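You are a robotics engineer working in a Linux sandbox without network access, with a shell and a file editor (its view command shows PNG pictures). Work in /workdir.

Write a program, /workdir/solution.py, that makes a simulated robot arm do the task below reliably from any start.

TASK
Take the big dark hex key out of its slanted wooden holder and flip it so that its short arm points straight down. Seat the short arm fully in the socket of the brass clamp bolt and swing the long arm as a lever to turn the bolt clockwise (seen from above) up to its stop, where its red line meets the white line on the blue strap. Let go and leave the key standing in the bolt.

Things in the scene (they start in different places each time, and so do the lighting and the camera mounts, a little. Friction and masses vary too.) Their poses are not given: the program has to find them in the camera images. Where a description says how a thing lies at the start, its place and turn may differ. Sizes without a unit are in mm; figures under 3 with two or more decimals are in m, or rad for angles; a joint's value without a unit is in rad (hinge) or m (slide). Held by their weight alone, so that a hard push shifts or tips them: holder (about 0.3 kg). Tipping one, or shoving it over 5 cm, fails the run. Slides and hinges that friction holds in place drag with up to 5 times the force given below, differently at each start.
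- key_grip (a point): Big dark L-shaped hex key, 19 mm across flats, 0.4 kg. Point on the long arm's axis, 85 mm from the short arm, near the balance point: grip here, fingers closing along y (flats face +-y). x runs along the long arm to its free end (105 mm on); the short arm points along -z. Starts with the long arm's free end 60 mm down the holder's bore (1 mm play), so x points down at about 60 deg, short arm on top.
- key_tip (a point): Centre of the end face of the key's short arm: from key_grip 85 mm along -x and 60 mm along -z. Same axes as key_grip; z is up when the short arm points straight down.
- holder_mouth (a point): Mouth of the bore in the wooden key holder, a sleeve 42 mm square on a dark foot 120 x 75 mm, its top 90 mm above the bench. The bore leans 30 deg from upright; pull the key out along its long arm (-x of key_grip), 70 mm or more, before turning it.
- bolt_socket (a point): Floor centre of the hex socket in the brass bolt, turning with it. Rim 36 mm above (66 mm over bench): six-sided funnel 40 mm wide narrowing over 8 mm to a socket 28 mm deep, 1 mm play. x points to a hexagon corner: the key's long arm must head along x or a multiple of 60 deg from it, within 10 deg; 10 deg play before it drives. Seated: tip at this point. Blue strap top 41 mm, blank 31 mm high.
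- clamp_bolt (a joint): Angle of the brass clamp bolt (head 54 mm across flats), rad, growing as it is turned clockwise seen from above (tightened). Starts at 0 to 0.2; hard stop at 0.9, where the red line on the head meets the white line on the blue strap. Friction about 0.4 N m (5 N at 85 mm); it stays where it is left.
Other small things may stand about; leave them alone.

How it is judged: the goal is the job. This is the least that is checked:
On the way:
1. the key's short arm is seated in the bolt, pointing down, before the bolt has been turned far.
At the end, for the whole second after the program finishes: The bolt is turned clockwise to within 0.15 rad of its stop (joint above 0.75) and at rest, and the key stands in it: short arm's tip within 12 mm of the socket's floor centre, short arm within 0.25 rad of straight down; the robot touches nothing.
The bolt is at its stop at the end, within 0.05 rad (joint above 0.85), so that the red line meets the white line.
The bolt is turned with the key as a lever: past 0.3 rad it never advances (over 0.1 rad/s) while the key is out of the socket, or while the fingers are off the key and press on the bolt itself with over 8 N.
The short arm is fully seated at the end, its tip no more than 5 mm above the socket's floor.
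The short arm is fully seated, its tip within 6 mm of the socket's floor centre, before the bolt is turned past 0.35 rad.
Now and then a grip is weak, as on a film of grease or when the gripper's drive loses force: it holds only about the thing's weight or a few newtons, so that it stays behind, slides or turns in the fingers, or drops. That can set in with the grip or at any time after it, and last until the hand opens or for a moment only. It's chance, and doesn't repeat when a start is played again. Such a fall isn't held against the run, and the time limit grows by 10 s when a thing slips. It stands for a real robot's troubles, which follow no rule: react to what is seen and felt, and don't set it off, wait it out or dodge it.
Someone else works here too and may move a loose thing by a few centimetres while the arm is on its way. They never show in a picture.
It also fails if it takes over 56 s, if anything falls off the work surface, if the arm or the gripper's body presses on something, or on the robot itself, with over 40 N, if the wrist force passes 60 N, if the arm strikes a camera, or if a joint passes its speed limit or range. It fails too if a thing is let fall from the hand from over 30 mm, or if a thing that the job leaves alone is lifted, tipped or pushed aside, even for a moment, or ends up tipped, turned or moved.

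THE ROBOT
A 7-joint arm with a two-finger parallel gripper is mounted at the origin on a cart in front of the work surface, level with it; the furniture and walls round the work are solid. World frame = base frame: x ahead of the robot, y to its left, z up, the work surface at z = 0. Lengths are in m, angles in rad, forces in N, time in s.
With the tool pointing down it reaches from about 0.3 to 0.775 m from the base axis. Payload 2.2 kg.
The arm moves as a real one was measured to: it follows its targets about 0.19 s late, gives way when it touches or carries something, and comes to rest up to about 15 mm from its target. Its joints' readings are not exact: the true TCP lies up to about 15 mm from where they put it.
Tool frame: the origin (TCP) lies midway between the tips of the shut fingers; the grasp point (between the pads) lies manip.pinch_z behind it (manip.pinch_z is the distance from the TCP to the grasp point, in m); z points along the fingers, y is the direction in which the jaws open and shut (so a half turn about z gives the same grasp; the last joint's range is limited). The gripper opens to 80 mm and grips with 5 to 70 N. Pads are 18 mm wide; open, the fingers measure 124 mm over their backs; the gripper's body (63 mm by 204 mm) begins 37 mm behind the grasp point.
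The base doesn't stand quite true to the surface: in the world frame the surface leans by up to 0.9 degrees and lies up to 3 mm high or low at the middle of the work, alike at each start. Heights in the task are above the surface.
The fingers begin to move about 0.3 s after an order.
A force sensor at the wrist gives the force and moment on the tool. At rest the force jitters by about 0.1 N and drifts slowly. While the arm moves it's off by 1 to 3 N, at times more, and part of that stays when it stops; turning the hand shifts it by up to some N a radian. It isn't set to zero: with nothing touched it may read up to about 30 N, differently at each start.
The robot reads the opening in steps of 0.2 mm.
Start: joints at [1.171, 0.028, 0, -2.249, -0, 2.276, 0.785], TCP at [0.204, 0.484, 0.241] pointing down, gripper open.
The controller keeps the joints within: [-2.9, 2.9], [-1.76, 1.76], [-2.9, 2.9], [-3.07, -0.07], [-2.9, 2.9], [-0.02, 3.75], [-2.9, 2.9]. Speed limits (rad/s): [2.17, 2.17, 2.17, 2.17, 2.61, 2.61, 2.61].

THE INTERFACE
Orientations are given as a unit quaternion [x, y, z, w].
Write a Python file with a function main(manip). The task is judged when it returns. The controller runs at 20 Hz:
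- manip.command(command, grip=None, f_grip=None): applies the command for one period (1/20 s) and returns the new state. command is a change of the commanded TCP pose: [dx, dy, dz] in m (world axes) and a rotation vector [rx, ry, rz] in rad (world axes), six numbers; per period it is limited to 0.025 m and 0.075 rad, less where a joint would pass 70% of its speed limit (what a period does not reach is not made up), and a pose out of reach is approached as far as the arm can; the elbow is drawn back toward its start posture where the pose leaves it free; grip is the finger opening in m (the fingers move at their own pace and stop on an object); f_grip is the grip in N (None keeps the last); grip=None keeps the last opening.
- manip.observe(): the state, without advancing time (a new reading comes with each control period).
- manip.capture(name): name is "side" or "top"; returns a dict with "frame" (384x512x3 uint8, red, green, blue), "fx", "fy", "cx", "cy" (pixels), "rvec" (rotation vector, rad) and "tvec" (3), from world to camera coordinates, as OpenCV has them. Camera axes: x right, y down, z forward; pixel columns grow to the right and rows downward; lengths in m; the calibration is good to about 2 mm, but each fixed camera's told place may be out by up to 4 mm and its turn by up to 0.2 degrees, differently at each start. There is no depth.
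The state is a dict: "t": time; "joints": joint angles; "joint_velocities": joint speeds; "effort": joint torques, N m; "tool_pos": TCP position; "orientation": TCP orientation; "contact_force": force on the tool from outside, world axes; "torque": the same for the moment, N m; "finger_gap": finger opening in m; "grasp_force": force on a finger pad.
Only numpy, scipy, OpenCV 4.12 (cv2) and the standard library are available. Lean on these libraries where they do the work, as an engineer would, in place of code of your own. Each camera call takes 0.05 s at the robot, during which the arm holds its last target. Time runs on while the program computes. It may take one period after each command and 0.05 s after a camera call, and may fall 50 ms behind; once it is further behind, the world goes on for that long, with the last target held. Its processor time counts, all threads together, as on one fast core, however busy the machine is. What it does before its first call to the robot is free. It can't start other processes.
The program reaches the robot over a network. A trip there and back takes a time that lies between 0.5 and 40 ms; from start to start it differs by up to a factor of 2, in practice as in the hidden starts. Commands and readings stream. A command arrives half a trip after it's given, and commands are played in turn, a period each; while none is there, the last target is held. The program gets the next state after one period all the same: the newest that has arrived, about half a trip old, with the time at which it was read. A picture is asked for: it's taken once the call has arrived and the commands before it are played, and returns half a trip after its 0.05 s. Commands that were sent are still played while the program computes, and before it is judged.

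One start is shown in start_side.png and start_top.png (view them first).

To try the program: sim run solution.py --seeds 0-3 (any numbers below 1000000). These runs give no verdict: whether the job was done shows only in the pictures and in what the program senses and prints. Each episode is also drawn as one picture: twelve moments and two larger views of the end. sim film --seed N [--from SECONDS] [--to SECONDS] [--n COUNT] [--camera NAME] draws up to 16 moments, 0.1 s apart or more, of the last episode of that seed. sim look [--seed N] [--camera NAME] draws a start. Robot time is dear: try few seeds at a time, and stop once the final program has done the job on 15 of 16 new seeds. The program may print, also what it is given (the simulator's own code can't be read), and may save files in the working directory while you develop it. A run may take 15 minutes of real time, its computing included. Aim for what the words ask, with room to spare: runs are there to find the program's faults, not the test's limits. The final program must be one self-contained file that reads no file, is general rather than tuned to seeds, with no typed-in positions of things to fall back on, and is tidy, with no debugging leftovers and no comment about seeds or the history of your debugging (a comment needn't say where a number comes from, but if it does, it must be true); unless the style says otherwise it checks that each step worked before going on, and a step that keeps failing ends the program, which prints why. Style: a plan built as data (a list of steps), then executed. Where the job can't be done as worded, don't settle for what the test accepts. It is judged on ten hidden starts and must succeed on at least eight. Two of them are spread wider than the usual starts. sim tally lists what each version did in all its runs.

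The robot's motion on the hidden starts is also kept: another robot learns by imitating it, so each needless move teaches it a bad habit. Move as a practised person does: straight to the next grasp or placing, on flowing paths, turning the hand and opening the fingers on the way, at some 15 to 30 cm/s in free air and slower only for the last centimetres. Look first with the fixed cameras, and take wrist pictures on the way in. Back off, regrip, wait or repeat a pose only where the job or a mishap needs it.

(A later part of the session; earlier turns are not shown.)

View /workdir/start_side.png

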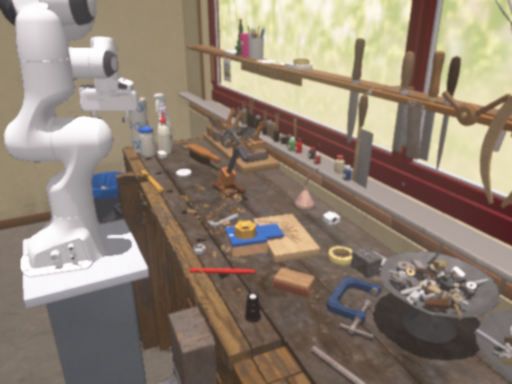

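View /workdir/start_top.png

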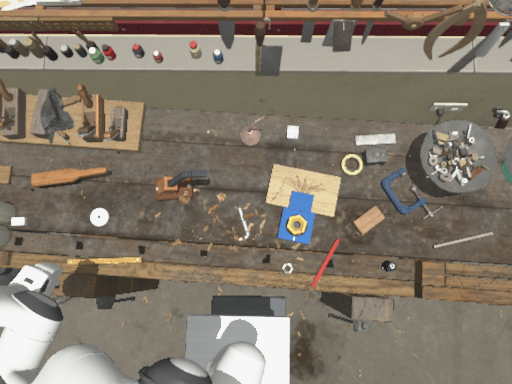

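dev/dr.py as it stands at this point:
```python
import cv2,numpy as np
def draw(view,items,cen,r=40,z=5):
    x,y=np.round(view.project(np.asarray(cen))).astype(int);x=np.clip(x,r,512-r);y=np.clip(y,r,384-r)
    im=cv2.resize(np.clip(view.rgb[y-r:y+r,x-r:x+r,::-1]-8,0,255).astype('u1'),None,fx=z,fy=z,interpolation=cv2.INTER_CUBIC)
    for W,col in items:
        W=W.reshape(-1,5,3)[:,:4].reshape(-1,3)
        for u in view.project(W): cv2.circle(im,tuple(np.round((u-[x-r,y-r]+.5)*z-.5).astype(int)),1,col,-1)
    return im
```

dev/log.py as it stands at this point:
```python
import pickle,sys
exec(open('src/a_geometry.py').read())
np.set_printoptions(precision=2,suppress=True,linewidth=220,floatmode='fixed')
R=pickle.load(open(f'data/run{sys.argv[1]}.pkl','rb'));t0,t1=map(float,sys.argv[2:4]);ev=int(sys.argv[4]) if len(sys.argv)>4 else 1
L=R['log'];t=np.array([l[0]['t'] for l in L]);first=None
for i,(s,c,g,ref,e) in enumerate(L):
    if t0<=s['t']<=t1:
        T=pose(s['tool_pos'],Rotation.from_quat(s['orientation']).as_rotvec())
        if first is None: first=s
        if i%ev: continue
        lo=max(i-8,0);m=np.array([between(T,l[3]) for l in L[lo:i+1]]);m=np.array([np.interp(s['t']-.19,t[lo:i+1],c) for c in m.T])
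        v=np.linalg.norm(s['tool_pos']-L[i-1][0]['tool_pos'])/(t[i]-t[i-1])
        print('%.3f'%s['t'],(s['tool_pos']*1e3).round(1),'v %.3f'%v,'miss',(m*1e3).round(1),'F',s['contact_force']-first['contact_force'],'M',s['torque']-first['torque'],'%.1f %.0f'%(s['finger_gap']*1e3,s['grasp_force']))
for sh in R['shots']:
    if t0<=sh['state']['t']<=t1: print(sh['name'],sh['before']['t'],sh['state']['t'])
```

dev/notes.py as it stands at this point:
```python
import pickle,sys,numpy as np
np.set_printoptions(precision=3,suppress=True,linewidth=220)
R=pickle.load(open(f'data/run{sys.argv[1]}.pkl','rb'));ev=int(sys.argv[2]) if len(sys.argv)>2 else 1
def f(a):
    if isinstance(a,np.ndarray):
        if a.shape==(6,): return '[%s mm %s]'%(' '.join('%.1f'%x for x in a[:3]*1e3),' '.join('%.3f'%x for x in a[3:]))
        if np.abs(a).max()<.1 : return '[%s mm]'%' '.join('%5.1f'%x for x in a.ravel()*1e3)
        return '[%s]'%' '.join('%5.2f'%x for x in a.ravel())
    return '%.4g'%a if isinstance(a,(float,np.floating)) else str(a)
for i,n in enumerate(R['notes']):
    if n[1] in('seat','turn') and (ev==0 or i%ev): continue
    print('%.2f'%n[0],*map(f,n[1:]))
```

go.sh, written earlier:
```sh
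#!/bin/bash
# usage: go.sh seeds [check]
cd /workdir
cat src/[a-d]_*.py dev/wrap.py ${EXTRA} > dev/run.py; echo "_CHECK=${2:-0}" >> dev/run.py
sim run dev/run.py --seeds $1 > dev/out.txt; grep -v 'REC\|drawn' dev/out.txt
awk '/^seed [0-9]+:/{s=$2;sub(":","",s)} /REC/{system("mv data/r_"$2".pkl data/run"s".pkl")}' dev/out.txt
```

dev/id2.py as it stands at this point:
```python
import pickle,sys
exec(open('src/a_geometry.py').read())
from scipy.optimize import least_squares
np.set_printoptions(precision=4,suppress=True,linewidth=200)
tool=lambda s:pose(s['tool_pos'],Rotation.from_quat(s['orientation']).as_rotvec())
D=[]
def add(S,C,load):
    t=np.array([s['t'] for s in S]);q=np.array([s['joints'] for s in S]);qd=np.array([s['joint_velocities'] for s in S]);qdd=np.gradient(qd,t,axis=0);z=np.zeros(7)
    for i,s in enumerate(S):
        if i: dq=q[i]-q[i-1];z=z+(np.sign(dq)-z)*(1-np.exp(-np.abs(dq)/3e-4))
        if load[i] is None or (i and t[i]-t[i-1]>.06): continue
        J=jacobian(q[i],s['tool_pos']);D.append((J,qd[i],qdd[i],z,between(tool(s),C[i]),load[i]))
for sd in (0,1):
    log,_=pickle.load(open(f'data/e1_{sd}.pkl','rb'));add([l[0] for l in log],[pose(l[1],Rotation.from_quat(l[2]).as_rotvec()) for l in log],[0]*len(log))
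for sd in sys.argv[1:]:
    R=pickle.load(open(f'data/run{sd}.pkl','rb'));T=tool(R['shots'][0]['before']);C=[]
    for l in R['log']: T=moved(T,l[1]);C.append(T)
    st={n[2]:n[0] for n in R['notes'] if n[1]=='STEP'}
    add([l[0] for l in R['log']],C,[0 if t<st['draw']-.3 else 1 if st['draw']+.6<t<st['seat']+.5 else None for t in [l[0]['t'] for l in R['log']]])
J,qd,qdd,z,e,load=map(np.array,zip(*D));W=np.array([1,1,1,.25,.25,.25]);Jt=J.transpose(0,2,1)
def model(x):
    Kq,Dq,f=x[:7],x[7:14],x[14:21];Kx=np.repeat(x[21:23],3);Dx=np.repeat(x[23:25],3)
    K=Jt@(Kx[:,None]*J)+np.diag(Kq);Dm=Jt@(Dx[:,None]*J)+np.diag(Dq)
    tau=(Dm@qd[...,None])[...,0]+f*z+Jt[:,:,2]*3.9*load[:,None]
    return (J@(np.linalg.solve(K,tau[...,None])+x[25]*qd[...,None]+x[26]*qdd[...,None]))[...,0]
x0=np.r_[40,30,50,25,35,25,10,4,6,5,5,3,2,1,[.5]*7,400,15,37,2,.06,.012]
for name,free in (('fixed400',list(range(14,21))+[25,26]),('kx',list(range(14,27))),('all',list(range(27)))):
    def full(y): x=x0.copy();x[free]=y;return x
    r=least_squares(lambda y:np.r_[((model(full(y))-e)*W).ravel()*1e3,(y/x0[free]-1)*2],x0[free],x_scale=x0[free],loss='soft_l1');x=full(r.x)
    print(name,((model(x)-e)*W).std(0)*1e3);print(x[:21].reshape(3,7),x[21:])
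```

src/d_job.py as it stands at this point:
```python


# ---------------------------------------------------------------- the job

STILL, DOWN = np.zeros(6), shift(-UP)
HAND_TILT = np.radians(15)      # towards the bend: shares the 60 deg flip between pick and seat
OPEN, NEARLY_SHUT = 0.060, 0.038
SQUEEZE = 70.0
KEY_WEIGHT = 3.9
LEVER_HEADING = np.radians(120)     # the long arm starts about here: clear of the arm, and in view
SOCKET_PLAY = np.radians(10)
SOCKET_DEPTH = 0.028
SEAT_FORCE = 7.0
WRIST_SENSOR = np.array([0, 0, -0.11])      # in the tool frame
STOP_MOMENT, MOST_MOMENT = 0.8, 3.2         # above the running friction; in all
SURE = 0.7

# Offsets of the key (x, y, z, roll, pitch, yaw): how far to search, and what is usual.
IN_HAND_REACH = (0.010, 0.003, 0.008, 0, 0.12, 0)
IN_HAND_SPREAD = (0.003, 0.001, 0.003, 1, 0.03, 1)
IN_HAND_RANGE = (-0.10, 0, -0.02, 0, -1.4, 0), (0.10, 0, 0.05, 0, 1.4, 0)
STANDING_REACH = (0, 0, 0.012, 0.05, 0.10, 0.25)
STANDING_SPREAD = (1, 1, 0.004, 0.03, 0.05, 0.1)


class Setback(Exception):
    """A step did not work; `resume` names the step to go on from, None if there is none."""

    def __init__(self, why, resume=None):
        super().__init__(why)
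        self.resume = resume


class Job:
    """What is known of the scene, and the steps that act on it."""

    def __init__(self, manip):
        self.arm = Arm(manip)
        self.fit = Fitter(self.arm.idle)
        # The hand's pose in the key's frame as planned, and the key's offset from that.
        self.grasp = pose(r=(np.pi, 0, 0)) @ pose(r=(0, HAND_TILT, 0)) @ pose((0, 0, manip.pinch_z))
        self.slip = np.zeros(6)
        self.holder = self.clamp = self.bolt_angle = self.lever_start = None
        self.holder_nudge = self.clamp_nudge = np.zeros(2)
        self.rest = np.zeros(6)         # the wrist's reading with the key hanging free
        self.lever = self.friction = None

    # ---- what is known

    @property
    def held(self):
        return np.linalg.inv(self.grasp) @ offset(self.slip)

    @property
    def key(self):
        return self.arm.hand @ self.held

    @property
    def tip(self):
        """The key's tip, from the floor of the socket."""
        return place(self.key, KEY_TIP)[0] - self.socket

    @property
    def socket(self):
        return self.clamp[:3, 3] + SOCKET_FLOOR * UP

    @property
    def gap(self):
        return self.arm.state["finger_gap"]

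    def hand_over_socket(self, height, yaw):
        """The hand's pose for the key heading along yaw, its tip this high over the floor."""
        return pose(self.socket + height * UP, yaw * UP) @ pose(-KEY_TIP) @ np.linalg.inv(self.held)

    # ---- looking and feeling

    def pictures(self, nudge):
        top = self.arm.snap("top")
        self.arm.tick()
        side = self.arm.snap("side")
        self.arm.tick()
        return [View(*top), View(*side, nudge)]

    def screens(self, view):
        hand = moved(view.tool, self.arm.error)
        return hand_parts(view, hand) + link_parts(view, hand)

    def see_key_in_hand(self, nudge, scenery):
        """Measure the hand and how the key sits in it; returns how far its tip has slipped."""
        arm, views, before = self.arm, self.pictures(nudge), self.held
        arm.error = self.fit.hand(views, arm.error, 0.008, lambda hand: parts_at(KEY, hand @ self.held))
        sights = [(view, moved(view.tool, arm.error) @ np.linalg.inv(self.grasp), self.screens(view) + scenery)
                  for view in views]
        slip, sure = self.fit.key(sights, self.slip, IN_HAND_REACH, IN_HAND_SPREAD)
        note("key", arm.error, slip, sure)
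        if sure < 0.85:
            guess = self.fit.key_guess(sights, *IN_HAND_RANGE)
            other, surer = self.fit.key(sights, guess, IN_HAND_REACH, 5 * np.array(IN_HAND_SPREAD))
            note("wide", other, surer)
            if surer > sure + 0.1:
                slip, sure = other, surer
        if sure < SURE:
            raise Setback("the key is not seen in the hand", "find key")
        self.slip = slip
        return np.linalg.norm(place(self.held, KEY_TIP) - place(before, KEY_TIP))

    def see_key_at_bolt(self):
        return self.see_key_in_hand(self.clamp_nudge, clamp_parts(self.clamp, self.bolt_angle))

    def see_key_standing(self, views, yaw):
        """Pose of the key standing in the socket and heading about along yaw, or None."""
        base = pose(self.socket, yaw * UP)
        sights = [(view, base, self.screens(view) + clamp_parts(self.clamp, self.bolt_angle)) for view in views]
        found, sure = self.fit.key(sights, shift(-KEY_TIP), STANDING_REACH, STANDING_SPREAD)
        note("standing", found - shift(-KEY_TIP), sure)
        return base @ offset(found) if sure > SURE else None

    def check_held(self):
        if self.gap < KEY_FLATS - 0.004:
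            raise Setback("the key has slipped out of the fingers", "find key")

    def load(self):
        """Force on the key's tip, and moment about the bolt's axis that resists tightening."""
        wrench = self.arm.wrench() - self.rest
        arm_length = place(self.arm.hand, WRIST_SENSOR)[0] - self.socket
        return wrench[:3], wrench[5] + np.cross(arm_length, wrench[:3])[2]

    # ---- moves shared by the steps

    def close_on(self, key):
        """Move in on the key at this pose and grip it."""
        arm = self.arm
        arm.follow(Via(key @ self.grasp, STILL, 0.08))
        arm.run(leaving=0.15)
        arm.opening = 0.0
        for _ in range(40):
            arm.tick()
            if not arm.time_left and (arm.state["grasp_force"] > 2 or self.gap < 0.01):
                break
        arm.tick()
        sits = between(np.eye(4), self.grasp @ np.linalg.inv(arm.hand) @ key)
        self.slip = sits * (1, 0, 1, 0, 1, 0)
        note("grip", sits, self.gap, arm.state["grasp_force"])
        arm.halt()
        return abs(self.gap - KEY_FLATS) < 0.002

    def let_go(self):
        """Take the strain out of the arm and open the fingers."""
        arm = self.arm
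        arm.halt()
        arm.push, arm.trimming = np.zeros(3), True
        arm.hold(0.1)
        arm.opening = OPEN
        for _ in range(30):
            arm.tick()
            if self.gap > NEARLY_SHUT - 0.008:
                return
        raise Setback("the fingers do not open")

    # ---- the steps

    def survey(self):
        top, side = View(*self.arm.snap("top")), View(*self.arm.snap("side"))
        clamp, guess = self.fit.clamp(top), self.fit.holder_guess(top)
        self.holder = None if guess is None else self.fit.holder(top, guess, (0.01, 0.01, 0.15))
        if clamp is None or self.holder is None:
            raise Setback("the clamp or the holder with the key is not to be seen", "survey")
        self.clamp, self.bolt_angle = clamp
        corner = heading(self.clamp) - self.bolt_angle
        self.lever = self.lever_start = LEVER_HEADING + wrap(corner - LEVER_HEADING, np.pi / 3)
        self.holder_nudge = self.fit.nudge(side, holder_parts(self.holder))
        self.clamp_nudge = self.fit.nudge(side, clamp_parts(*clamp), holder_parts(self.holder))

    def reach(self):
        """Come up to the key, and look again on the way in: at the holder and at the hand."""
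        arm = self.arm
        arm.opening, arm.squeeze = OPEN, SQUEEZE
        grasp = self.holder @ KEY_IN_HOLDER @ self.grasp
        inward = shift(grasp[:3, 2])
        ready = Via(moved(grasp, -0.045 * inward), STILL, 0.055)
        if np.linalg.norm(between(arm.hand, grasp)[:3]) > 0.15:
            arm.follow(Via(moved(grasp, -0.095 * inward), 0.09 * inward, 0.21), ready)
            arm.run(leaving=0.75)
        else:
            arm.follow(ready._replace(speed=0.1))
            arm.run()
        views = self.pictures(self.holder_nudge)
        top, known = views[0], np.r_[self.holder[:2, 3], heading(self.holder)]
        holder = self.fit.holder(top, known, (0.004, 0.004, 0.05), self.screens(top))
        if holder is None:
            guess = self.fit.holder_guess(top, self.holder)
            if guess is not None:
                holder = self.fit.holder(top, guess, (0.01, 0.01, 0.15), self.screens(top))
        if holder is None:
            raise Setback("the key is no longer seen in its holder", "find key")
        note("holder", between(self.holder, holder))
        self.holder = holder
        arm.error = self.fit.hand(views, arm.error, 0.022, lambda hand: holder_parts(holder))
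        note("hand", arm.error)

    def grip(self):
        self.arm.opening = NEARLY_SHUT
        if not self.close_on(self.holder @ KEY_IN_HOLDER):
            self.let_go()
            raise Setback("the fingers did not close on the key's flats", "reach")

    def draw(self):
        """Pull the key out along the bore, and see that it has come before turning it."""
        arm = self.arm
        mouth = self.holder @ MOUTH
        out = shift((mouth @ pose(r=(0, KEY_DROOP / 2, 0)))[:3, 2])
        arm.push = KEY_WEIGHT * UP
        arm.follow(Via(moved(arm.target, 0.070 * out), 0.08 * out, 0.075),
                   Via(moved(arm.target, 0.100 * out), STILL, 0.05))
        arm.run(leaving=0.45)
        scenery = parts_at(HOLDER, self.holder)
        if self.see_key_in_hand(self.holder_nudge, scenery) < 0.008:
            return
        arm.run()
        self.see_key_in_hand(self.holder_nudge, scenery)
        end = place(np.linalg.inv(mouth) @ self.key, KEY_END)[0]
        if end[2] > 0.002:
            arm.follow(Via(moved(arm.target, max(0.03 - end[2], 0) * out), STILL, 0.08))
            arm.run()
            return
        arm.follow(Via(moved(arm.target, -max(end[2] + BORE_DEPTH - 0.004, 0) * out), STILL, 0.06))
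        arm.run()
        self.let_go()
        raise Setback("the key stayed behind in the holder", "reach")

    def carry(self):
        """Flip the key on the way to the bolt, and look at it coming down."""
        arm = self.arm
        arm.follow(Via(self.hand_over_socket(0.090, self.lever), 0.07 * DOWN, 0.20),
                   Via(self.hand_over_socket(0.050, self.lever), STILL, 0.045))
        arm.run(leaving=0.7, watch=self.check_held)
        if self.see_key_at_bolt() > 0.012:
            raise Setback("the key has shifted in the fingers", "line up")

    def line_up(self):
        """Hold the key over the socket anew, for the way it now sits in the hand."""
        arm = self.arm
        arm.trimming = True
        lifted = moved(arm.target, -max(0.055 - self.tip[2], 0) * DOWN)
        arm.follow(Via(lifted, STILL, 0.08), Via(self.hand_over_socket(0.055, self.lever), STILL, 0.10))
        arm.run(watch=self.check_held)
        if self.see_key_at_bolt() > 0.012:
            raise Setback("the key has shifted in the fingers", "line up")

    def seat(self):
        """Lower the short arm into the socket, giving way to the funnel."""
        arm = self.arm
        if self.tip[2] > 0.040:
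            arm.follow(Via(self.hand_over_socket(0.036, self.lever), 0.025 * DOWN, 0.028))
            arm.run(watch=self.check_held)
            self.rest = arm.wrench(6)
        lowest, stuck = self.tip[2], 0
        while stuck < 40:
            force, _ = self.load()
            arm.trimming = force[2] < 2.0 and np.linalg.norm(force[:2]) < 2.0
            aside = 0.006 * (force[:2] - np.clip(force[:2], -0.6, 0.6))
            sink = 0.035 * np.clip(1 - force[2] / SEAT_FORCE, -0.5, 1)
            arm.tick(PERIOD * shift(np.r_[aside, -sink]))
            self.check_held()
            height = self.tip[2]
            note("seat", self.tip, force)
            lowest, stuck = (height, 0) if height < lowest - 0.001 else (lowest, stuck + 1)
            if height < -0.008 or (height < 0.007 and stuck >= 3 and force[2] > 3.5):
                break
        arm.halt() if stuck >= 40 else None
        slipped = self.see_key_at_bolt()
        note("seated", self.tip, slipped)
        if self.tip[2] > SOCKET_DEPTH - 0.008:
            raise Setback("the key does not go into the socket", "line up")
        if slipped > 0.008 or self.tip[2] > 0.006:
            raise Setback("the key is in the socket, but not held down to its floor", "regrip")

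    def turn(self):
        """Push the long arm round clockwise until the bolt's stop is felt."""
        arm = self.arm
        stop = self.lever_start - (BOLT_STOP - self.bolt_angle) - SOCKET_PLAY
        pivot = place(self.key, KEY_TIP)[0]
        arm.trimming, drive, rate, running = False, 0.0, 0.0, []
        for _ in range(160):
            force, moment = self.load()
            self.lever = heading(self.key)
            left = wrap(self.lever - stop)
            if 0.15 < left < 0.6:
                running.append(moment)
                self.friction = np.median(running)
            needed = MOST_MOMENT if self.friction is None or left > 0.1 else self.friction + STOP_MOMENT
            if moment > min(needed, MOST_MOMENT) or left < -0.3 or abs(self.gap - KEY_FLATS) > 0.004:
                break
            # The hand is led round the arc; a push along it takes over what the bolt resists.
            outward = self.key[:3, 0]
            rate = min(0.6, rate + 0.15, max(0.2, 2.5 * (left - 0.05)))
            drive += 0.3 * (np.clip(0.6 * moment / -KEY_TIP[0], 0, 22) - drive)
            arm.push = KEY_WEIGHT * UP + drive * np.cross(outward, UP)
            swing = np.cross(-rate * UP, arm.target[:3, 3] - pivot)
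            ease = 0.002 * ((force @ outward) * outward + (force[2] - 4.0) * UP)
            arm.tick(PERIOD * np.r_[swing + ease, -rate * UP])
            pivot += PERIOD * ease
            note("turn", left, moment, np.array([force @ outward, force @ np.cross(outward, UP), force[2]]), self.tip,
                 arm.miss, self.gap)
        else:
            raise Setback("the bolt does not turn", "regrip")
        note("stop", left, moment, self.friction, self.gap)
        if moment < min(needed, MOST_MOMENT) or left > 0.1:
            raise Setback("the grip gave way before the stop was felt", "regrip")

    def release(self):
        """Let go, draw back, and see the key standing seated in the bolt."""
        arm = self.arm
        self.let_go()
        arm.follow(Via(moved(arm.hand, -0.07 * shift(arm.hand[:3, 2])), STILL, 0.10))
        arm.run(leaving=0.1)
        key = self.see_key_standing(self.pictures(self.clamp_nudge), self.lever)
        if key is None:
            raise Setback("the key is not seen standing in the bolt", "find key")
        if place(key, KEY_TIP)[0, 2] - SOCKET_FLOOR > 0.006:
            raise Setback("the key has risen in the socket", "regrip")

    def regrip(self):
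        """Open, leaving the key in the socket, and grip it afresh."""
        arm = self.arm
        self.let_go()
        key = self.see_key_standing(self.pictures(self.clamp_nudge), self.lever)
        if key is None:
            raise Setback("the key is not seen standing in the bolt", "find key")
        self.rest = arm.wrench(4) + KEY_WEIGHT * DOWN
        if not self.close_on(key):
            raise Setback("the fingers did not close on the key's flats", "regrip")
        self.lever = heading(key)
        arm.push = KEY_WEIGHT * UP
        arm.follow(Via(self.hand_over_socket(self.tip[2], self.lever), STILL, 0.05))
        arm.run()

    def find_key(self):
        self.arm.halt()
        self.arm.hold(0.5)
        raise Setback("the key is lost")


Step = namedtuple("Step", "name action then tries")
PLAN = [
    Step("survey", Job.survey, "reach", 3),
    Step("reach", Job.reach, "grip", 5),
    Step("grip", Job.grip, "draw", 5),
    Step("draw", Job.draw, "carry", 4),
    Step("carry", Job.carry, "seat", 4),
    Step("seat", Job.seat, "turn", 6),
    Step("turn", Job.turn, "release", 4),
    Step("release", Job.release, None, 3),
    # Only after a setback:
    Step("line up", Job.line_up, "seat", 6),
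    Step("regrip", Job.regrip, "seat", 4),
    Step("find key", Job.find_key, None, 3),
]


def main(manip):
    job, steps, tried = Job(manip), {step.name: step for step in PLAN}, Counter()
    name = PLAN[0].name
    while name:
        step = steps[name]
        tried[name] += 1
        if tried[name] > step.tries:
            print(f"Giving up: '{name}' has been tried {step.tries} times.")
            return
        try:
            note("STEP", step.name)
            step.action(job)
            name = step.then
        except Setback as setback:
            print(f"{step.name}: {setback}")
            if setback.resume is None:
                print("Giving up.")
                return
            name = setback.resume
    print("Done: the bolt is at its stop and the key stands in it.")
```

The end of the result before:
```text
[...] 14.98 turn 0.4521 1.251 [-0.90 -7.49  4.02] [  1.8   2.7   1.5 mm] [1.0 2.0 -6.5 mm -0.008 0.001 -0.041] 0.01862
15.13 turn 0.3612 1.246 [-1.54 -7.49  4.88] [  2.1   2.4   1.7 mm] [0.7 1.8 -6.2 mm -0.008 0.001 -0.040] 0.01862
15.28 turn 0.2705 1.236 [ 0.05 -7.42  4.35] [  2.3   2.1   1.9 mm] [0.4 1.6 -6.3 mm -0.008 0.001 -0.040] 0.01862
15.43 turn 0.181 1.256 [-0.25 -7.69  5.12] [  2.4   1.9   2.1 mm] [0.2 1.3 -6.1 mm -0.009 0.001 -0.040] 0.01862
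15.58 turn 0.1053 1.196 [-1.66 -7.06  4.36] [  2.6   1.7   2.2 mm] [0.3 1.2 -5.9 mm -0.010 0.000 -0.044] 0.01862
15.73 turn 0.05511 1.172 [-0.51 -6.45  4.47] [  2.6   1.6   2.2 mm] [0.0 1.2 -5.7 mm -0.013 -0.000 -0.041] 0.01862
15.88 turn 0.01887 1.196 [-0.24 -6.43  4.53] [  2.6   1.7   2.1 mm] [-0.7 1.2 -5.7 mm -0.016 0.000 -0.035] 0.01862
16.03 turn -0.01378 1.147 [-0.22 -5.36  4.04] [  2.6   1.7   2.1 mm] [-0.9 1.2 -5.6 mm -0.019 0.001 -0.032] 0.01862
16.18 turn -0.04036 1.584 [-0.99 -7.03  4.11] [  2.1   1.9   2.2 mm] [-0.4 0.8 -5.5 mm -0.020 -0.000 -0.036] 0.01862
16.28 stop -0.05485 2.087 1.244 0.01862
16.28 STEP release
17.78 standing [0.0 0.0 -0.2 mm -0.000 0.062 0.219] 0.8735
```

```bash
cd /workdir; cat > dev/verify.py <<'E'
import pickle,sys;sys.path.insert(0,'dev');from dr import draw
import glob
exec(''.join(open(f).read() for f in sorted(glob.glob('src/[a-d]_*.py'))))
note=lambda *a:None
np.set_printoptions(precision=3,suppress=True,linewidth=200)
tool=lambda s:pose(s['tool_pos'],Rotation.from_quat(s['orientation']).as_rotvec())
F=Fitter(lambda:None);ims=[]
for sd in sys.argv[1:]:
    R=pickle.load(open(f'data/run{sd}.pkl','rb'));a,b=R['shots'][-2:];C=a['clamp']
    top=View(a['shot'],a['state'],tool(a['state']));side=View(b['shot'],b['state'],tool(b['state']),b['cn'])
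    th=np.linspace(0,2*np.pi,180,endpoint=False)
    P=np.array([prism(r,180,[.066]) for r in np.linspace(.020,.026,5)]);c=top.sample(top.rgb,top.project(place(C,P)),cv2.INTER_CUBIC).mean(0)
    r=np.log(c[:,0]/c[:,1]);r=np.clip(r-np.median(r[abs(th-np.pi)<1]),0,1)**3*(abs(th-np.pi-.3)<.7);ar=np.pi+.9-(r*th).sum()/(r.sum()+1e-9)
    sock=C[:3,3]+SOCKET_FLOOR*UP;best=None
    for yaw in np.radians([40,60,80,100]):
        base=pose(sock,yaw*UP);f,s=F.key([(v,base,clamp_parts(C,.9)) for v in (top,side)],shift(-KEY_TIP),(0,0,.012,.08,.1,.25),(1,1,1,1,1,1))
        if best is None or s>best[0]: best=s,base@offset(f),f
    K=best[1];H0=R['shots'][2]['holder'];H=a['holder'];o=Outline(top,parts_at(HOLDER,H),H);x,s=F.best(lambda x:o.score(upright(*x.T)),np.r_[H[:2,3],heading(H)],(.03,.03,.4),300,20)
    print(sd,'red line at %.3f (start %.2f)'%(ar,a['angle']),'key sure %.2f tip z %.1f tilt %.3f head-stop %.3f'%(best[0],(place(K,KEY_TIP)[0,2]-.03)*1e3,np.arccos(K[2,2]),wrap(heading(K)-heading(C)+.9,np.pi/3)),'holder moved by other',(between(H0,H)[[0,1,5]]*1e3).round(),'by me',(between(H,upright(*x))[[0,1,5]]*1e3).round(),'t %.1f'%R.get('end',0))
    ims.append(np.vstack([draw(top,[],sock+[0,.01,.036],r=22,z=7),draw(side,[(Outline(side,parts_at(KEY,K),np.eye(4),clamp_parts(C,.9)).points,(0,0,255))],sock+[0.02,.03,.05],r=22,z=7)]))
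while len(ims)%6 and len(ims)>6: ims.append(0*ims[0])
cv2.imwrite('dev/g.png',np.vstack([np.hstack(ims[i:i+6]) for i in range(0,len(ims),6)]))
E
python3 dev/verify.py 0 1 2; python3 dev/log.py 1 15.1 17 2;  python3 dev/log.py 1 4.1 7 2
```

View /workdir/dev/g.png

```text
0 red line at 0.907 (start 0.12) key sure 0.90 tip z -4.6 tilt 0.025 head-stop 0.007 holder moved by other [-0. -0.  6.] by me [  4.  -1. -23.] t 20.6
1 red line at 0.900 (start 0.19) key sure 0.92 tip z 0.7 tilt 0.049 head-stop -0.019 holder moved by other [-0.  1.  2.] by me [ 1. -0.  6.] t 16.8
2 red line at 0.848 (start 0.02) key sure 0.93 tip z -0.6 tilt 0.076 head-stop -0.006 holder moved by other [-0.  1.  2.] by me [ 1. -2.  6.] t 17.8
15.150 [511.80 231.10  84.50] v 0.006 miss [ -0.40   0.00  -5.50 -18.30  -0.30 -37.50] F [ 0.13  0.30 -0.50] M [ 0.02 -0.06  0.21] 18.6 70
15.250 [512.30 230.90  84.60] v 0.006 miss [  0.60  -0.70  -5.60 -18.80  -0.10 -47.20] F [-0.26  1.49 -1.13] M [0.12 0.04 0.53] 18.6 70
15.350 [512.80 230.60  84.60] v 0.003 miss [  1.80  -1.50  -5.50 -19.10  -1.60 -54.30] F [-1.78  1.58 -0.05] M [0.26 0.44 0.65] 18.6 70
15.450 [512.50 230.90  84.30] v 0.014 miss [  3.50  -3.00  -5.10 -18.00  -2.00 -74.60] F [ 0.72 -3.19  1.71] M [-0.69 -0.24  0.42] 18.6 70
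15.550 [511.70 231.30  84.00] v 0.005 miss [ 0.90 -0.60  0.60 -1.90 -1.00 -9.10] F [ 1.28 -2.80  3.43] M [-0.80 -0.28 -0.08] 18.6 70
15.650 [511.60 231.40  84.00] v 0.001 miss [  1.10  -0.60   0.60  -5.40  -1.90 -12.50] F [ 1.10 -2.54  3.03] M [-0.82 -0.26 -0.16] 18.6 70
15.750 [511.20 231.50  83.90] v 0.009 miss [  1.40  -0.80   0.70  -7.30  -3.20 -13.70] F [ 1.95 -0.72 -1.22] M [-0.51 -0.46 -0.78] 20.2 2
15.850 [511.20 231.30  83.30] v 0.008 miss [  1.50  -0.50   1.30  -8.60  -4.20 -11.80] F [ 6.45  0.48 -1.81] M [-0.26 -1.32 -1.01] 28.6 0
15.950 [512.20 230.40  83.20] v 0.013 miss [ 0.40  0.30  1.40 -9.00 -2.60 -7.40] F [ 6.81  0.03 -1.78] M [-0.27 -1.35 -1.02] 38.5 0
16.050 [513.00 229.80  83.40] v 0.010 miss [-0.30  1.00  1.20 -7.10 -2.10 -4.70] F [ 6.49 -0.01 -2.14] M [-0.27 -1.34 -1.01] 48.5 0
16.150 [513.80 229.30  84.60] v 0.021 miss [-1.30  1.00  1.60 -1.10 -0.80 -1.30] F [ 6.55  0.06 -2.42] M [-0.32 -1.31 -1.01] 57.6 0
16.250 [514.70 229.20  89.60] v 0.063 miss [-2.80 -0.90  4.20  3.60 -0.80  3.70] F [ 6.34  0.94 -3.52] M [-0.28 -1.29 -1.00] 59.8 0
16.350 [515.60 228.70  99.40] v 0.111 miss [-4.60 -3.50  6.40  5.00 -3.40  6.30] F [ 6.14 -0.03 -2.32] M [-0.25 -1.37 -1.04] 60.0 0
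16.450 [517.80 226.70 114.30] v 0.161 miss [-7.80 -5.30  5.80  3.40 -1.40  8.40] F [ 7.74  1.11 -2.10] M [-0.24 -1.46 -1.06] 60.0 0
16.617 [518.40 220.20 141.10] v 0.164 miss [-10.00  -4.50   0.40  -0.50   2.60   9.50] F [ 8.72 -0.21 -0.62] M [-0.26 -1.45 -1.05] 60.0 0
16.775 [514.90 215.30 155.30] v 0.066 miss [-7.10 -1.70 -5.60 -1.80  7.00  9.90] F [ 7.80 -0.30 -0.80] M [-0.27 -1.43 -1.06] 60.0 0
16.992 [508.80 212.60 155.70] v 0.031 miss [-1.10  0.60 -4.80  1.90  2.90  8.40] F [ 6.75 -0.10 -0.76] M [-0.28 -1.40 -1.04] 60.0 0
top 16.5 16.5667
side 16.6167 16.675
top 16.825 16.8917
side 16.8917 16.9417
4.183 [532.30 -94.20 156.60] v 0.043 miss [-1.20 -1.20  1.40  6.30 -3.20 -2.90] F [-0.43 -0.44  0.16] M [ 0.00 -0.00 -0.00] 60.0 0
4.283 [532.80 -98.10 153.10] v 0.056 miss [-1.10 -1.90  0.00  4.80 -1.50 -3.10] F [-0.15  0.10 -0.25] M [ 0.00  0.01 -0.00] 60.0 0
4.383 [ 533.40 -103.40  148.80] v 0.072 miss [-0.80 -1.40 -0.50  3.00 -0.30 -2.90] F [-0.30  0.42  0.93] M [-0.01  0.02 -0.00] 60.0 0
4.483 [ 534.30 -110.10  143.80] v 0.089 miss [-0.30 -1.20 -1.30  1.00  0.90 -2.50] F [-0.42  0.11  0.64] M [-0.01  0.02 -0.01] 58.4 0
4.583 [ 535.70 -118.10  137.90] v 0.104 miss [ 0.30 -1.00 -1.80 -0.80  1.50 -1.70] F [ 0.21 -1.03  1.23] M [-0.02  0.01 -0.01] 49.9 0
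4.683 [ 537.30 -126.80  131.50] v 0.110 miss [ 0.90 -0.50 -2.00 -2.00  1.40 -0.50] F [ 0.42 -1.30 -0.50] M [-0.02  0.02 -0.01] 40.8 0
4.783 [ 539.20 -135.20  125.20] v 0.104 miss [ 1.20  0.10 -1.70 -2.40  0.80  0.70] F [-0.17 -1.21 -0.26] M [-0.04  0.01 -0.01] 38.3 0
4.883 [ 541.10 -142.20  119.50] v 0.088 miss [ 1.30  0.60 -0.90 -2.00 -0.30  1.80] F [-0.09 -1.26 -0.07] M [-0.03  0.00 -0.01] 38.1 0
4.983 [ 542.80 -147.20  115.00] v 0.062 miss [ 0.90  1.00  0.20 -0.80 -1.50  2.60] F [-0.93 -1.97  0.65] M [-0.04  0.00 -0.01] 37.9 0
5.083 [ 544.10 -149.40  112.30] v 0.030 miss [ 0.10  1.50  1.50  1.00 -2.50  2.70] F [-0.70 -0.15 -0.20] M [-0.02  0.00 -0.01] 37.9 0
5.183 [ 545.20 -149.70  111.40] v 0.011 miss [-1.00  1.70  2.40  2.50 -2.30  1.90] F [-0.16 -0.11  0.60] M [ 0.00 -0.00  0.00] 32.6 0
5.283 [ 545.80 -149.70  111.60] v 0.007 miss [-1.60  1.80  2.20  3.20 -1.50  1.00] F [-0.48 -0.25  0.04] M [-0.02  0.00 -0.01] 23.1 0
5.383 [ 546.30 -149.60  111.90] v 0.004 miss [-2.10  1.70  2.00  3.20 -0.40  0.10] F [-0.56 -0.34 -0.71] M [ 0.13  0.05 -0.00] 18.6 69
5.483 [ 546.30 -149.70  111.80] v 0.001 miss [-2.10  1.70  2.00  3.30 -0.50 -0.20] F [-0.77  0.05 -0.89] M [ 0.11  0.07 -0.04] 18.6 69
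5.583 [ 546.60 -149.70  112.00] v 0.003 miss [-2.00  1.40  1.50  2.70  0.10 -0.20] F [-0.57 -0.07 -3.99] M [ 0.58  0.11 -0.01] 18.6 69
5.683 [ 546.90 -150.00  112.40] v 0.008 miss [-0.50 -0.60  1.10  0.50 -0.30 -1.50] F [-0.62  0.33 -4.68] M [ 0.68  0.13 -0.02] 18.6 69
5.783 [ 547.70 -151.10  113.90] v 0.026 miss [-0.90 -1.60  3.20  0.60 -1.00 -3.70] F [-0.22  0.50 -5.09] M [ 0.72  0.12 -0.01] 18.6 69
5.883 [ 548.40 -153.60  117.80] v 0.055 miss [-1.20 -2.40  4.90 -0.30 -1.50 -4.50] F [-1.02  0.48 -5.10] M [ 0.75  0.18 -0.04] 18.6 69
5.983 [ 549.10 -157.80  124.30] v 0.086 miss [-1.30 -2.20  5.30 -0.70 -1.90 -3.70] F [-2.68 -0.95 -5.00] M [ 0.70  0.20 -0.04] 18.6 69
6.083 [ 549.90 -163.30  133.10] v 0.109 miss [-1.40 -1.40  4.30 -0.30 -1.60 -2.40] F [ 0.84 -1.00 -3.83] M [ 0.63  0.13 -0.03] 18.6 69
6.183 [ 550.80 -169.30  143.20] v 0.120 miss [-1.50 -0.30  2.70 -0.10 -0.40 -1.20] F [-0.30 -0.20 -3.87] M [ 0.59  0.11 -0.02] 18.6 69
6.283 [ 551.50 -175.30  153.50] v 0.118 miss [-1.50  0.60  1.00 -0.30  1.10 -0.30] F [-0.06 -0.58 -4.35] M [0.58 0.09 0.00] 18.6 69
6.383 [ 552.20 -180.80  163.30] v 0.111 miss [-1.40  1.20 -0.60 -0.30  2.60  0.30] F [-1.03 -0.18 -4.52] M [ 0.56  0.09 -0.01] 18.6 69
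6.483 [ 553.00 -185.70  172.20] v 0.098 miss [-1.50  1.60 -1.80  0.20  3.60  0.70] F [ 0.02 -0.94 -4.95] M [ 0.55  0.08 -0.01] 18.6 69
6.708 [ 554.60 -193.50  185.90] v 0.057 miss [-1.90  1.60 -2.10  1.30  4.50  0.90] F [-1.33 -1.93 -2.62] M [0.53 0.08 0.00] 18.6 69
6.808 [ 554.70 -194.90  188.40] v 0.025 miss [-1.80  1.40 -2.10  1.10  3.80  0.70] F [-0.16  0.04 -4.98] M [ 0.59  0.09 -0.01] 18.6 69
6.908 [ 554.70 -196.10  190.60] v 0.026 miss [-1.60  1.10 -1.70  1.20  1.80  0.60] F [-0.74 -0.36 -4.74] M [ 0.61  0.10 -0.01] 18.6 69
top 6.4833 6.5417
side 6.5917 6.6583
```

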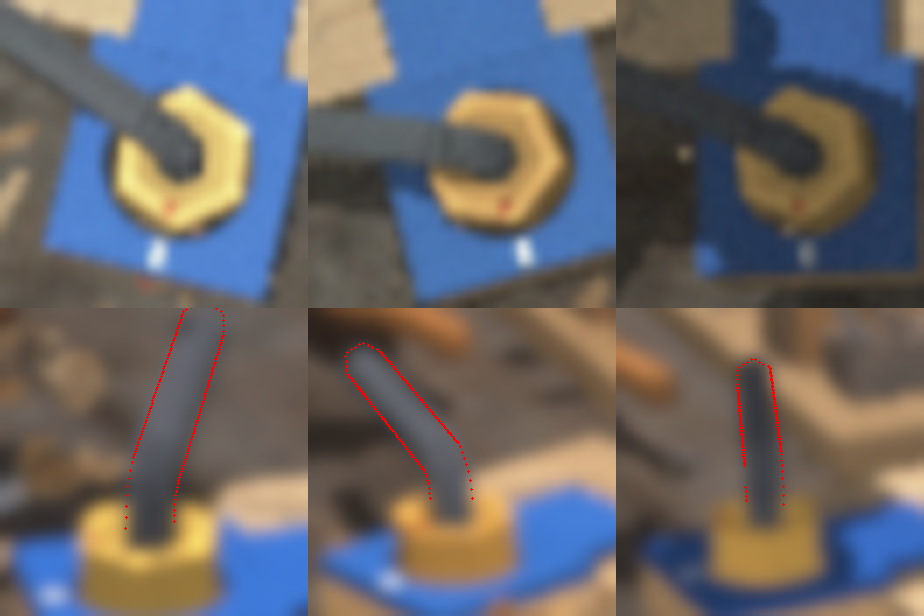

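```bash
cd /workdir; python3 - <<'E'
d=open('src/d_job.py').read()
d=d.replace("slip, sure = self.fit.key(sights, self.slip, IN_HAND_REACH","slip, sure = self.fit.key(sights, self.slip * IN_PLANE, IN_HAND_REACH")
d=d.replace("sits * (1, 0, 1, 0, 1, 0)","sits * IN_PLANE")
d=d.replace("IN_HAND_REACH = ","IN_PLANE = np.array([1, 0, 1, 0, 1, 0])\nIN_HAND_REACH = ")
d=d.replace("STANDING_REACH = (0, 0, 0.012, 0.05, 0.10, 0.25)","STANDING_REACH = (0, 0, 0.012, 0.05, 0.12, 0.25)")
d=d.replace('''        key = self.see_key_standing(self.pictures(self.clamp_nudge), self.lever)
        if key is None:
            raise Setback("the key is not seen standing in the bolt", "find key")
        if place(key, KEY_TIP)[0, 2] - SOCKET_FLOOR > 0.006:
            raise Setback("the key has risen in the socket", "regrip")
''','''        # Left to its weight, the key settles along the corner of the socket.
        corner = self.lever_start - (BOLT_STOP - self.bolt_angle)
        key = self.see_key_standing(self.pictures(self.clamp_nudge), corner)
        if key is None:
            raise Setback("the key is not seen standing in the bolt", "find key")
        if place(key, KEY_TIP)[0, 2] - SOCKET_FLOOR > 0.006:
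            raise Setback("the key has risen in the socket", "regrip")
        if wrap(heading(key) - corner) > 0.07:
            raise Setback("the bolt is short of its stop", "regrip")
''')
open('src/d_job.py','w').write(d)
E
dev/go.sh 3-8 1; for i in 3 4 5 6 7 8; do echo == $i; python3 dev/notes.py $i 0 | grep -v STEP; done; python3 dev/verify.py 3 4 5 6 7 8
```

```text
seed 3: ran (20.24 s)
  peaks (forces smoothed over 0.04 s; joint_speed as a share of its limit): {'wrist_N': 10.82, 'joint_speed': 0.35}
  printed:
    Done: the bolt is at its stop and the key stands in it.
    t end 17.28
seed 4: ran (19.36 s)
  peaks (forces smoothed over 0.04 s; joint_speed as a share of its limit): {'wrist_N': 10.22, 'joint_speed': 0.53}
  printed:
    Done: the bolt is at its stop and the key stands in it.
    t end 16.34
seed 5: ran (20.3 s)
  peaks (forces smoothed over 0.04 s; joint_speed as a share of its limit): {'wrist_N': 6.92, 'joint_speed': 0.32}
  printed:
    Done: the bolt is at its stop and the key stands in it.
    t end 17.33
seed 6: ran (19.34 s)
  peaks (forces smoothed over 0.04 s; joint_speed as a share of its limit): {'wrist_N': 11.41, 'joint_speed': 0.46}
  printed:
    Done: the bolt is at its stop and the key stands in it.
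    t end 16.33
seed 7: ran (20.36 s)
  peaks (forces smoothed over 0.04 s; joint_speed as a share of its limit): {'wrist_N': 10.61, 'joint_speed': 0.37}
  printed:
    Done: the bolt is at its stop and the key stands in it.
    t end 17.44
seed 8: ran (12.03 s)
  peaks (forces smoothed over 0.04 s; joint_speed as a share of its limit): {'wrist_N': 6.62, 'joint_speed': 0.64}
  printed:
    carry: the key is not seen in the hand
    find key: the key is lost
    Giving up.
    t end 9.18
6 run
== 3
4.31 holder [-0.3 1.9 0.0 mm 0.000 0.000 0.000]
4.41 hand [-3.6 -0.9 -5.4 mm -0.002 0.000 0.001]
5.56 grip [-1.0 1.4 3.0 mm -0.001 -0.003 -0.002] 0.01862 69.73
7.07 key [-4.1 1.2 -5.0 mm -0.001 0.005 0.001] [-2.0 -1.2 -0.6 mm -0.000 -0.017 -0.000] 0.9706
10.28 key [-6.0 -0.1 -5.9 mm 0.004 0.016 0.004] [-2.7 -0.2 2.2 mm -0.000 -0.014 -0.000] 0.7667
10.57 wide [-2.9 -0.5 2.8 mm 0.000 -0.016 0.000] 0.7667
13.03 key [-8.4 0.8 -4.5 mm 0.008 0.020 0.009] [-3.6 -0.8 3.3 mm -0.000 -0.009 -0.000] 0.7667
13.32 wide [0.5 -4.5 -0.5 mm 0.000 0.008 0.000] 0.7667
13.32 seated [  0.5   0.9   1.0 mm] 0.00188
15.78 stop -0.05149 2.121 1.261 0.01862
17.28 standing [0.0 0.0 -2.7 mm 0.000 0.051 -0.019] 0.8333
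== 4
3.07 holder [-0.1 -0.3 0.0 mm 0.000 0.000 0.004]
3.22 hand [-9.5 1.7 -7.5 mm -0.003 0.002 -0.003]
4.37 grip [1.3 -0.6 0.9 mm -0.001 0.002 -0.001] 0.01862 68.72
5.87 key [-10.0 2.2 -7.3 mm -0.004 0.004 -0.005] [0.9 -0.2 1.2 mm -0.000 -0.016 -0.000] 0.9388
8.28 key [-11.1 4.3 -1.0 mm 0.003 0.018 0.000] [3.1 -0.6 2.1 mm -0.000 -0.011 -0.000] 0.8438
8.53 wide [4.2 -2.6 -0.1 mm 0.000 0.001 0.000] 0.8438
12.13 key [-13.6 5.0 -1.1 mm 0.005 0.023 0.005] [-0.2 -0.3 4.4 mm -0.000 -0.013 -0.000] 0.875
12.13 seated [ -2.8  -1.7   2.3 mm] 0.003784
14.83 stop -0.05759 2.107 1.229 0.01862
16.34 standing [0.0 0.0 -1.2 mm 0.003 0.035 -0.023] 0.8333
== 5
4.11 holder [0.0 1.2 0.0 mm 0.000 0.000 0.004]
4.21 hand [-6.3 4.0 -4.2 mm -0.001 -0.001 0.002]
5.41 grip [-0.7 0.8 1.7 mm -0.002 -0.003 -0.001] 0.01862 69.52
6.87 key [-6.7 5.7 -3.0 mm 0.000 -0.000 -0.000] [-0.5 -2.0 0.0 mm -0.000 -0.019 -0.000] 0.9706
10.28 key [-5.1 0.5 -3.4 mm 0.003 0.008 0.004] [2.3 -0.1 0.4 mm -0.000 -0.026 -0.000] 0.7696
10.57 wide [6.2 -2.2 -1.1 mm 0.000 -0.027 0.000] 0.77
13.07 key [-6.6 0.9 -2.5 mm 0.005 0.011 0.007] [3.5 -0.0 0.5 mm -0.000 -0.024 -0.000] 0.8067
13.38 wide [4.4 0.7 -0.3 mm 0.000 0.013 0.000] 0.8532
13.38 seated [ -0.1   5.3   0.8 mm] 0.001152
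15.82 stop -0.06116 1.76 0.8617 0.01862
17.33 standing [0.0 0.0 -1.9 mm 0.006 0.053 -0.037] 0.8204
== 6
2.86 holder [-0.3 0.2 0.0 mm 0.000 0.000 0.004]
3.01 hand [-6.0 1.3 -8.3 mm -0.001 0.003 -0.005]
4.16 grip [0.5 -0.5 1.0 mm -0.001 0.002 -0.002] 0.01862 68.97
5.67 key [-5.6 1.2 -7.6 mm -0.003 0.002 -0.002] [0.2 -0.1 1.0 mm -0.000 -0.008 -0.000] 0.9706
8.38 key [-4.6 3.0 -1.7 mm 0.004 0.013 0.006] [-0.3 -0.2 3.5 mm -0.000 -0.011 -0.000] 0.8529
12.38 key [-5.3 2.8 -0.6 mm 0.006 0.013 0.008] [-1.2 -0.1 4.1 mm -0.000 -0.017 -0.000] 0.875
12.38 seated [ -1.5  -2.7   2.5 mm] 0.0006779
14.82 stop -0.05996 1.968 1.062 0.01862
16.33 standing [0.0 0.0 -0.1 mm 0.004 0.062 -0.020] 0.8704
== 7
4.02 holder [0.3 1.3 0.0 mm 0.000 0.000 -0.004]
4.07 hand [-3.1 2.5 -4.5 mm -0.000 -0.001 0.002]
5.32 grip [-0.9 1.4 2.5 mm -0.003 -0.004 -0.002] 0.01862 69.68
6.78 key [-4.4 5.1 -3.2 mm -0.001 0.002 -0.002] [-2.0 -3.5 -0.4 mm -0.000 -0.028 -0.000] 0.9706
10.28 key [-4.5 1.6 -2.1 mm 0.002 0.009 -0.002] [-1.3 0.1 -0.5 mm -0.000 -0.014 -0.000] 0.8438
10.58 wide [-1.0 1.1 -0.3 mm 0.000 0.001 0.000] 0.8529
12.99 key [-6.5 1.6 -2.2 mm 0.003 0.014 0.001] [-1.9 -0.1 0.8 mm -0.000 -0.012 -0.000] 0.7517
13.29 wide [-3.3 1.6 1.9 mm 0.000 -0.002 0.000] 0.6663
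13.29 seated [ -1.4  -2.5   3.6 mm] 0.001546
15.94 stop -0.06815 2.068 1.157 0.01862
17.44 standing [0.0 0.0 1.0 mm -0.007 0.054 -0.008] 0.8185
== 8
2.86 holder [-0.0 0.2 0.0 mm 0.000 0.000 -0.001]
2.96 hand [-6.8 0.4 -5.4 mm -0.002 0.000 -0.003]
4.16 grip [-0.3 -0.3 1.0 mm -0.001 -0.000 -0.000] 0.01862 69.03
5.67 key [-7.3 0.7 -5.0 mm -0.005 -0.000 -0.001] [-1.2 -0.8 1.0 mm -0.000 -0.011 -0.000] 0.718
6.02 wide [-1.5 -1.1 0.7 mm 0.000 -0.019 0.000] 0.722
8.38 key [-5.1 0.4 -0.0 mm -0.003 0.010 -0.001] [1.4 0.1 0.5 mm -0.000 -0.029 -0.000] 0.5897
8.68 wide [-82.1 -0.1 -16.8 mm 0.000 -0.474 0.000] 0.09581
3 red line at 0.878 (start 0.15) key sure 0.92 tip z 0.7 tilt 0.069 head-stop -0.014 holder moved by other [-0.  2.  0.] by me [  2.  -3. -11.] t 17.3
4 red line at 0.901 (start 0.03) key sure 0.91 tip z -1.1 tilt 0.028 head-stop -0.023 holder moved by other [-0. -0.  4.] by me [1. 2. 9.] t 16.3
5 red line at 0.918 (start 0.18) key sure 0.64 tip z -5.8 tilt 0.024 head-stop -0.038 holder moved by other [0. 1. 4.] by me [ 3. -3.  3.] t 17.3
6 red line at 0.882 (start 0.20) key sure 0.90 tip z -5.9 tilt 0.023 head-stop -0.017 holder moved by other [-0.  0.  4.] by me [ 2.  1. 10.] t 16.3
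7 red line at 0.864 (start 0.09) key sure 0.78 tip z 5.1 tilt 0.093 head-stop -0.011 holder moved by other [ 0.  1. -4.] by me [ 4. -3.  6.] t 17.4
8 red line at 0.065 (start 0.07) key sure 0.06 tip z -5.7 tilt 0.151 head-stop -0.318 holder moved by other [-0.  0. -1.] by me [  9.   9. 210.] t 9.2
```

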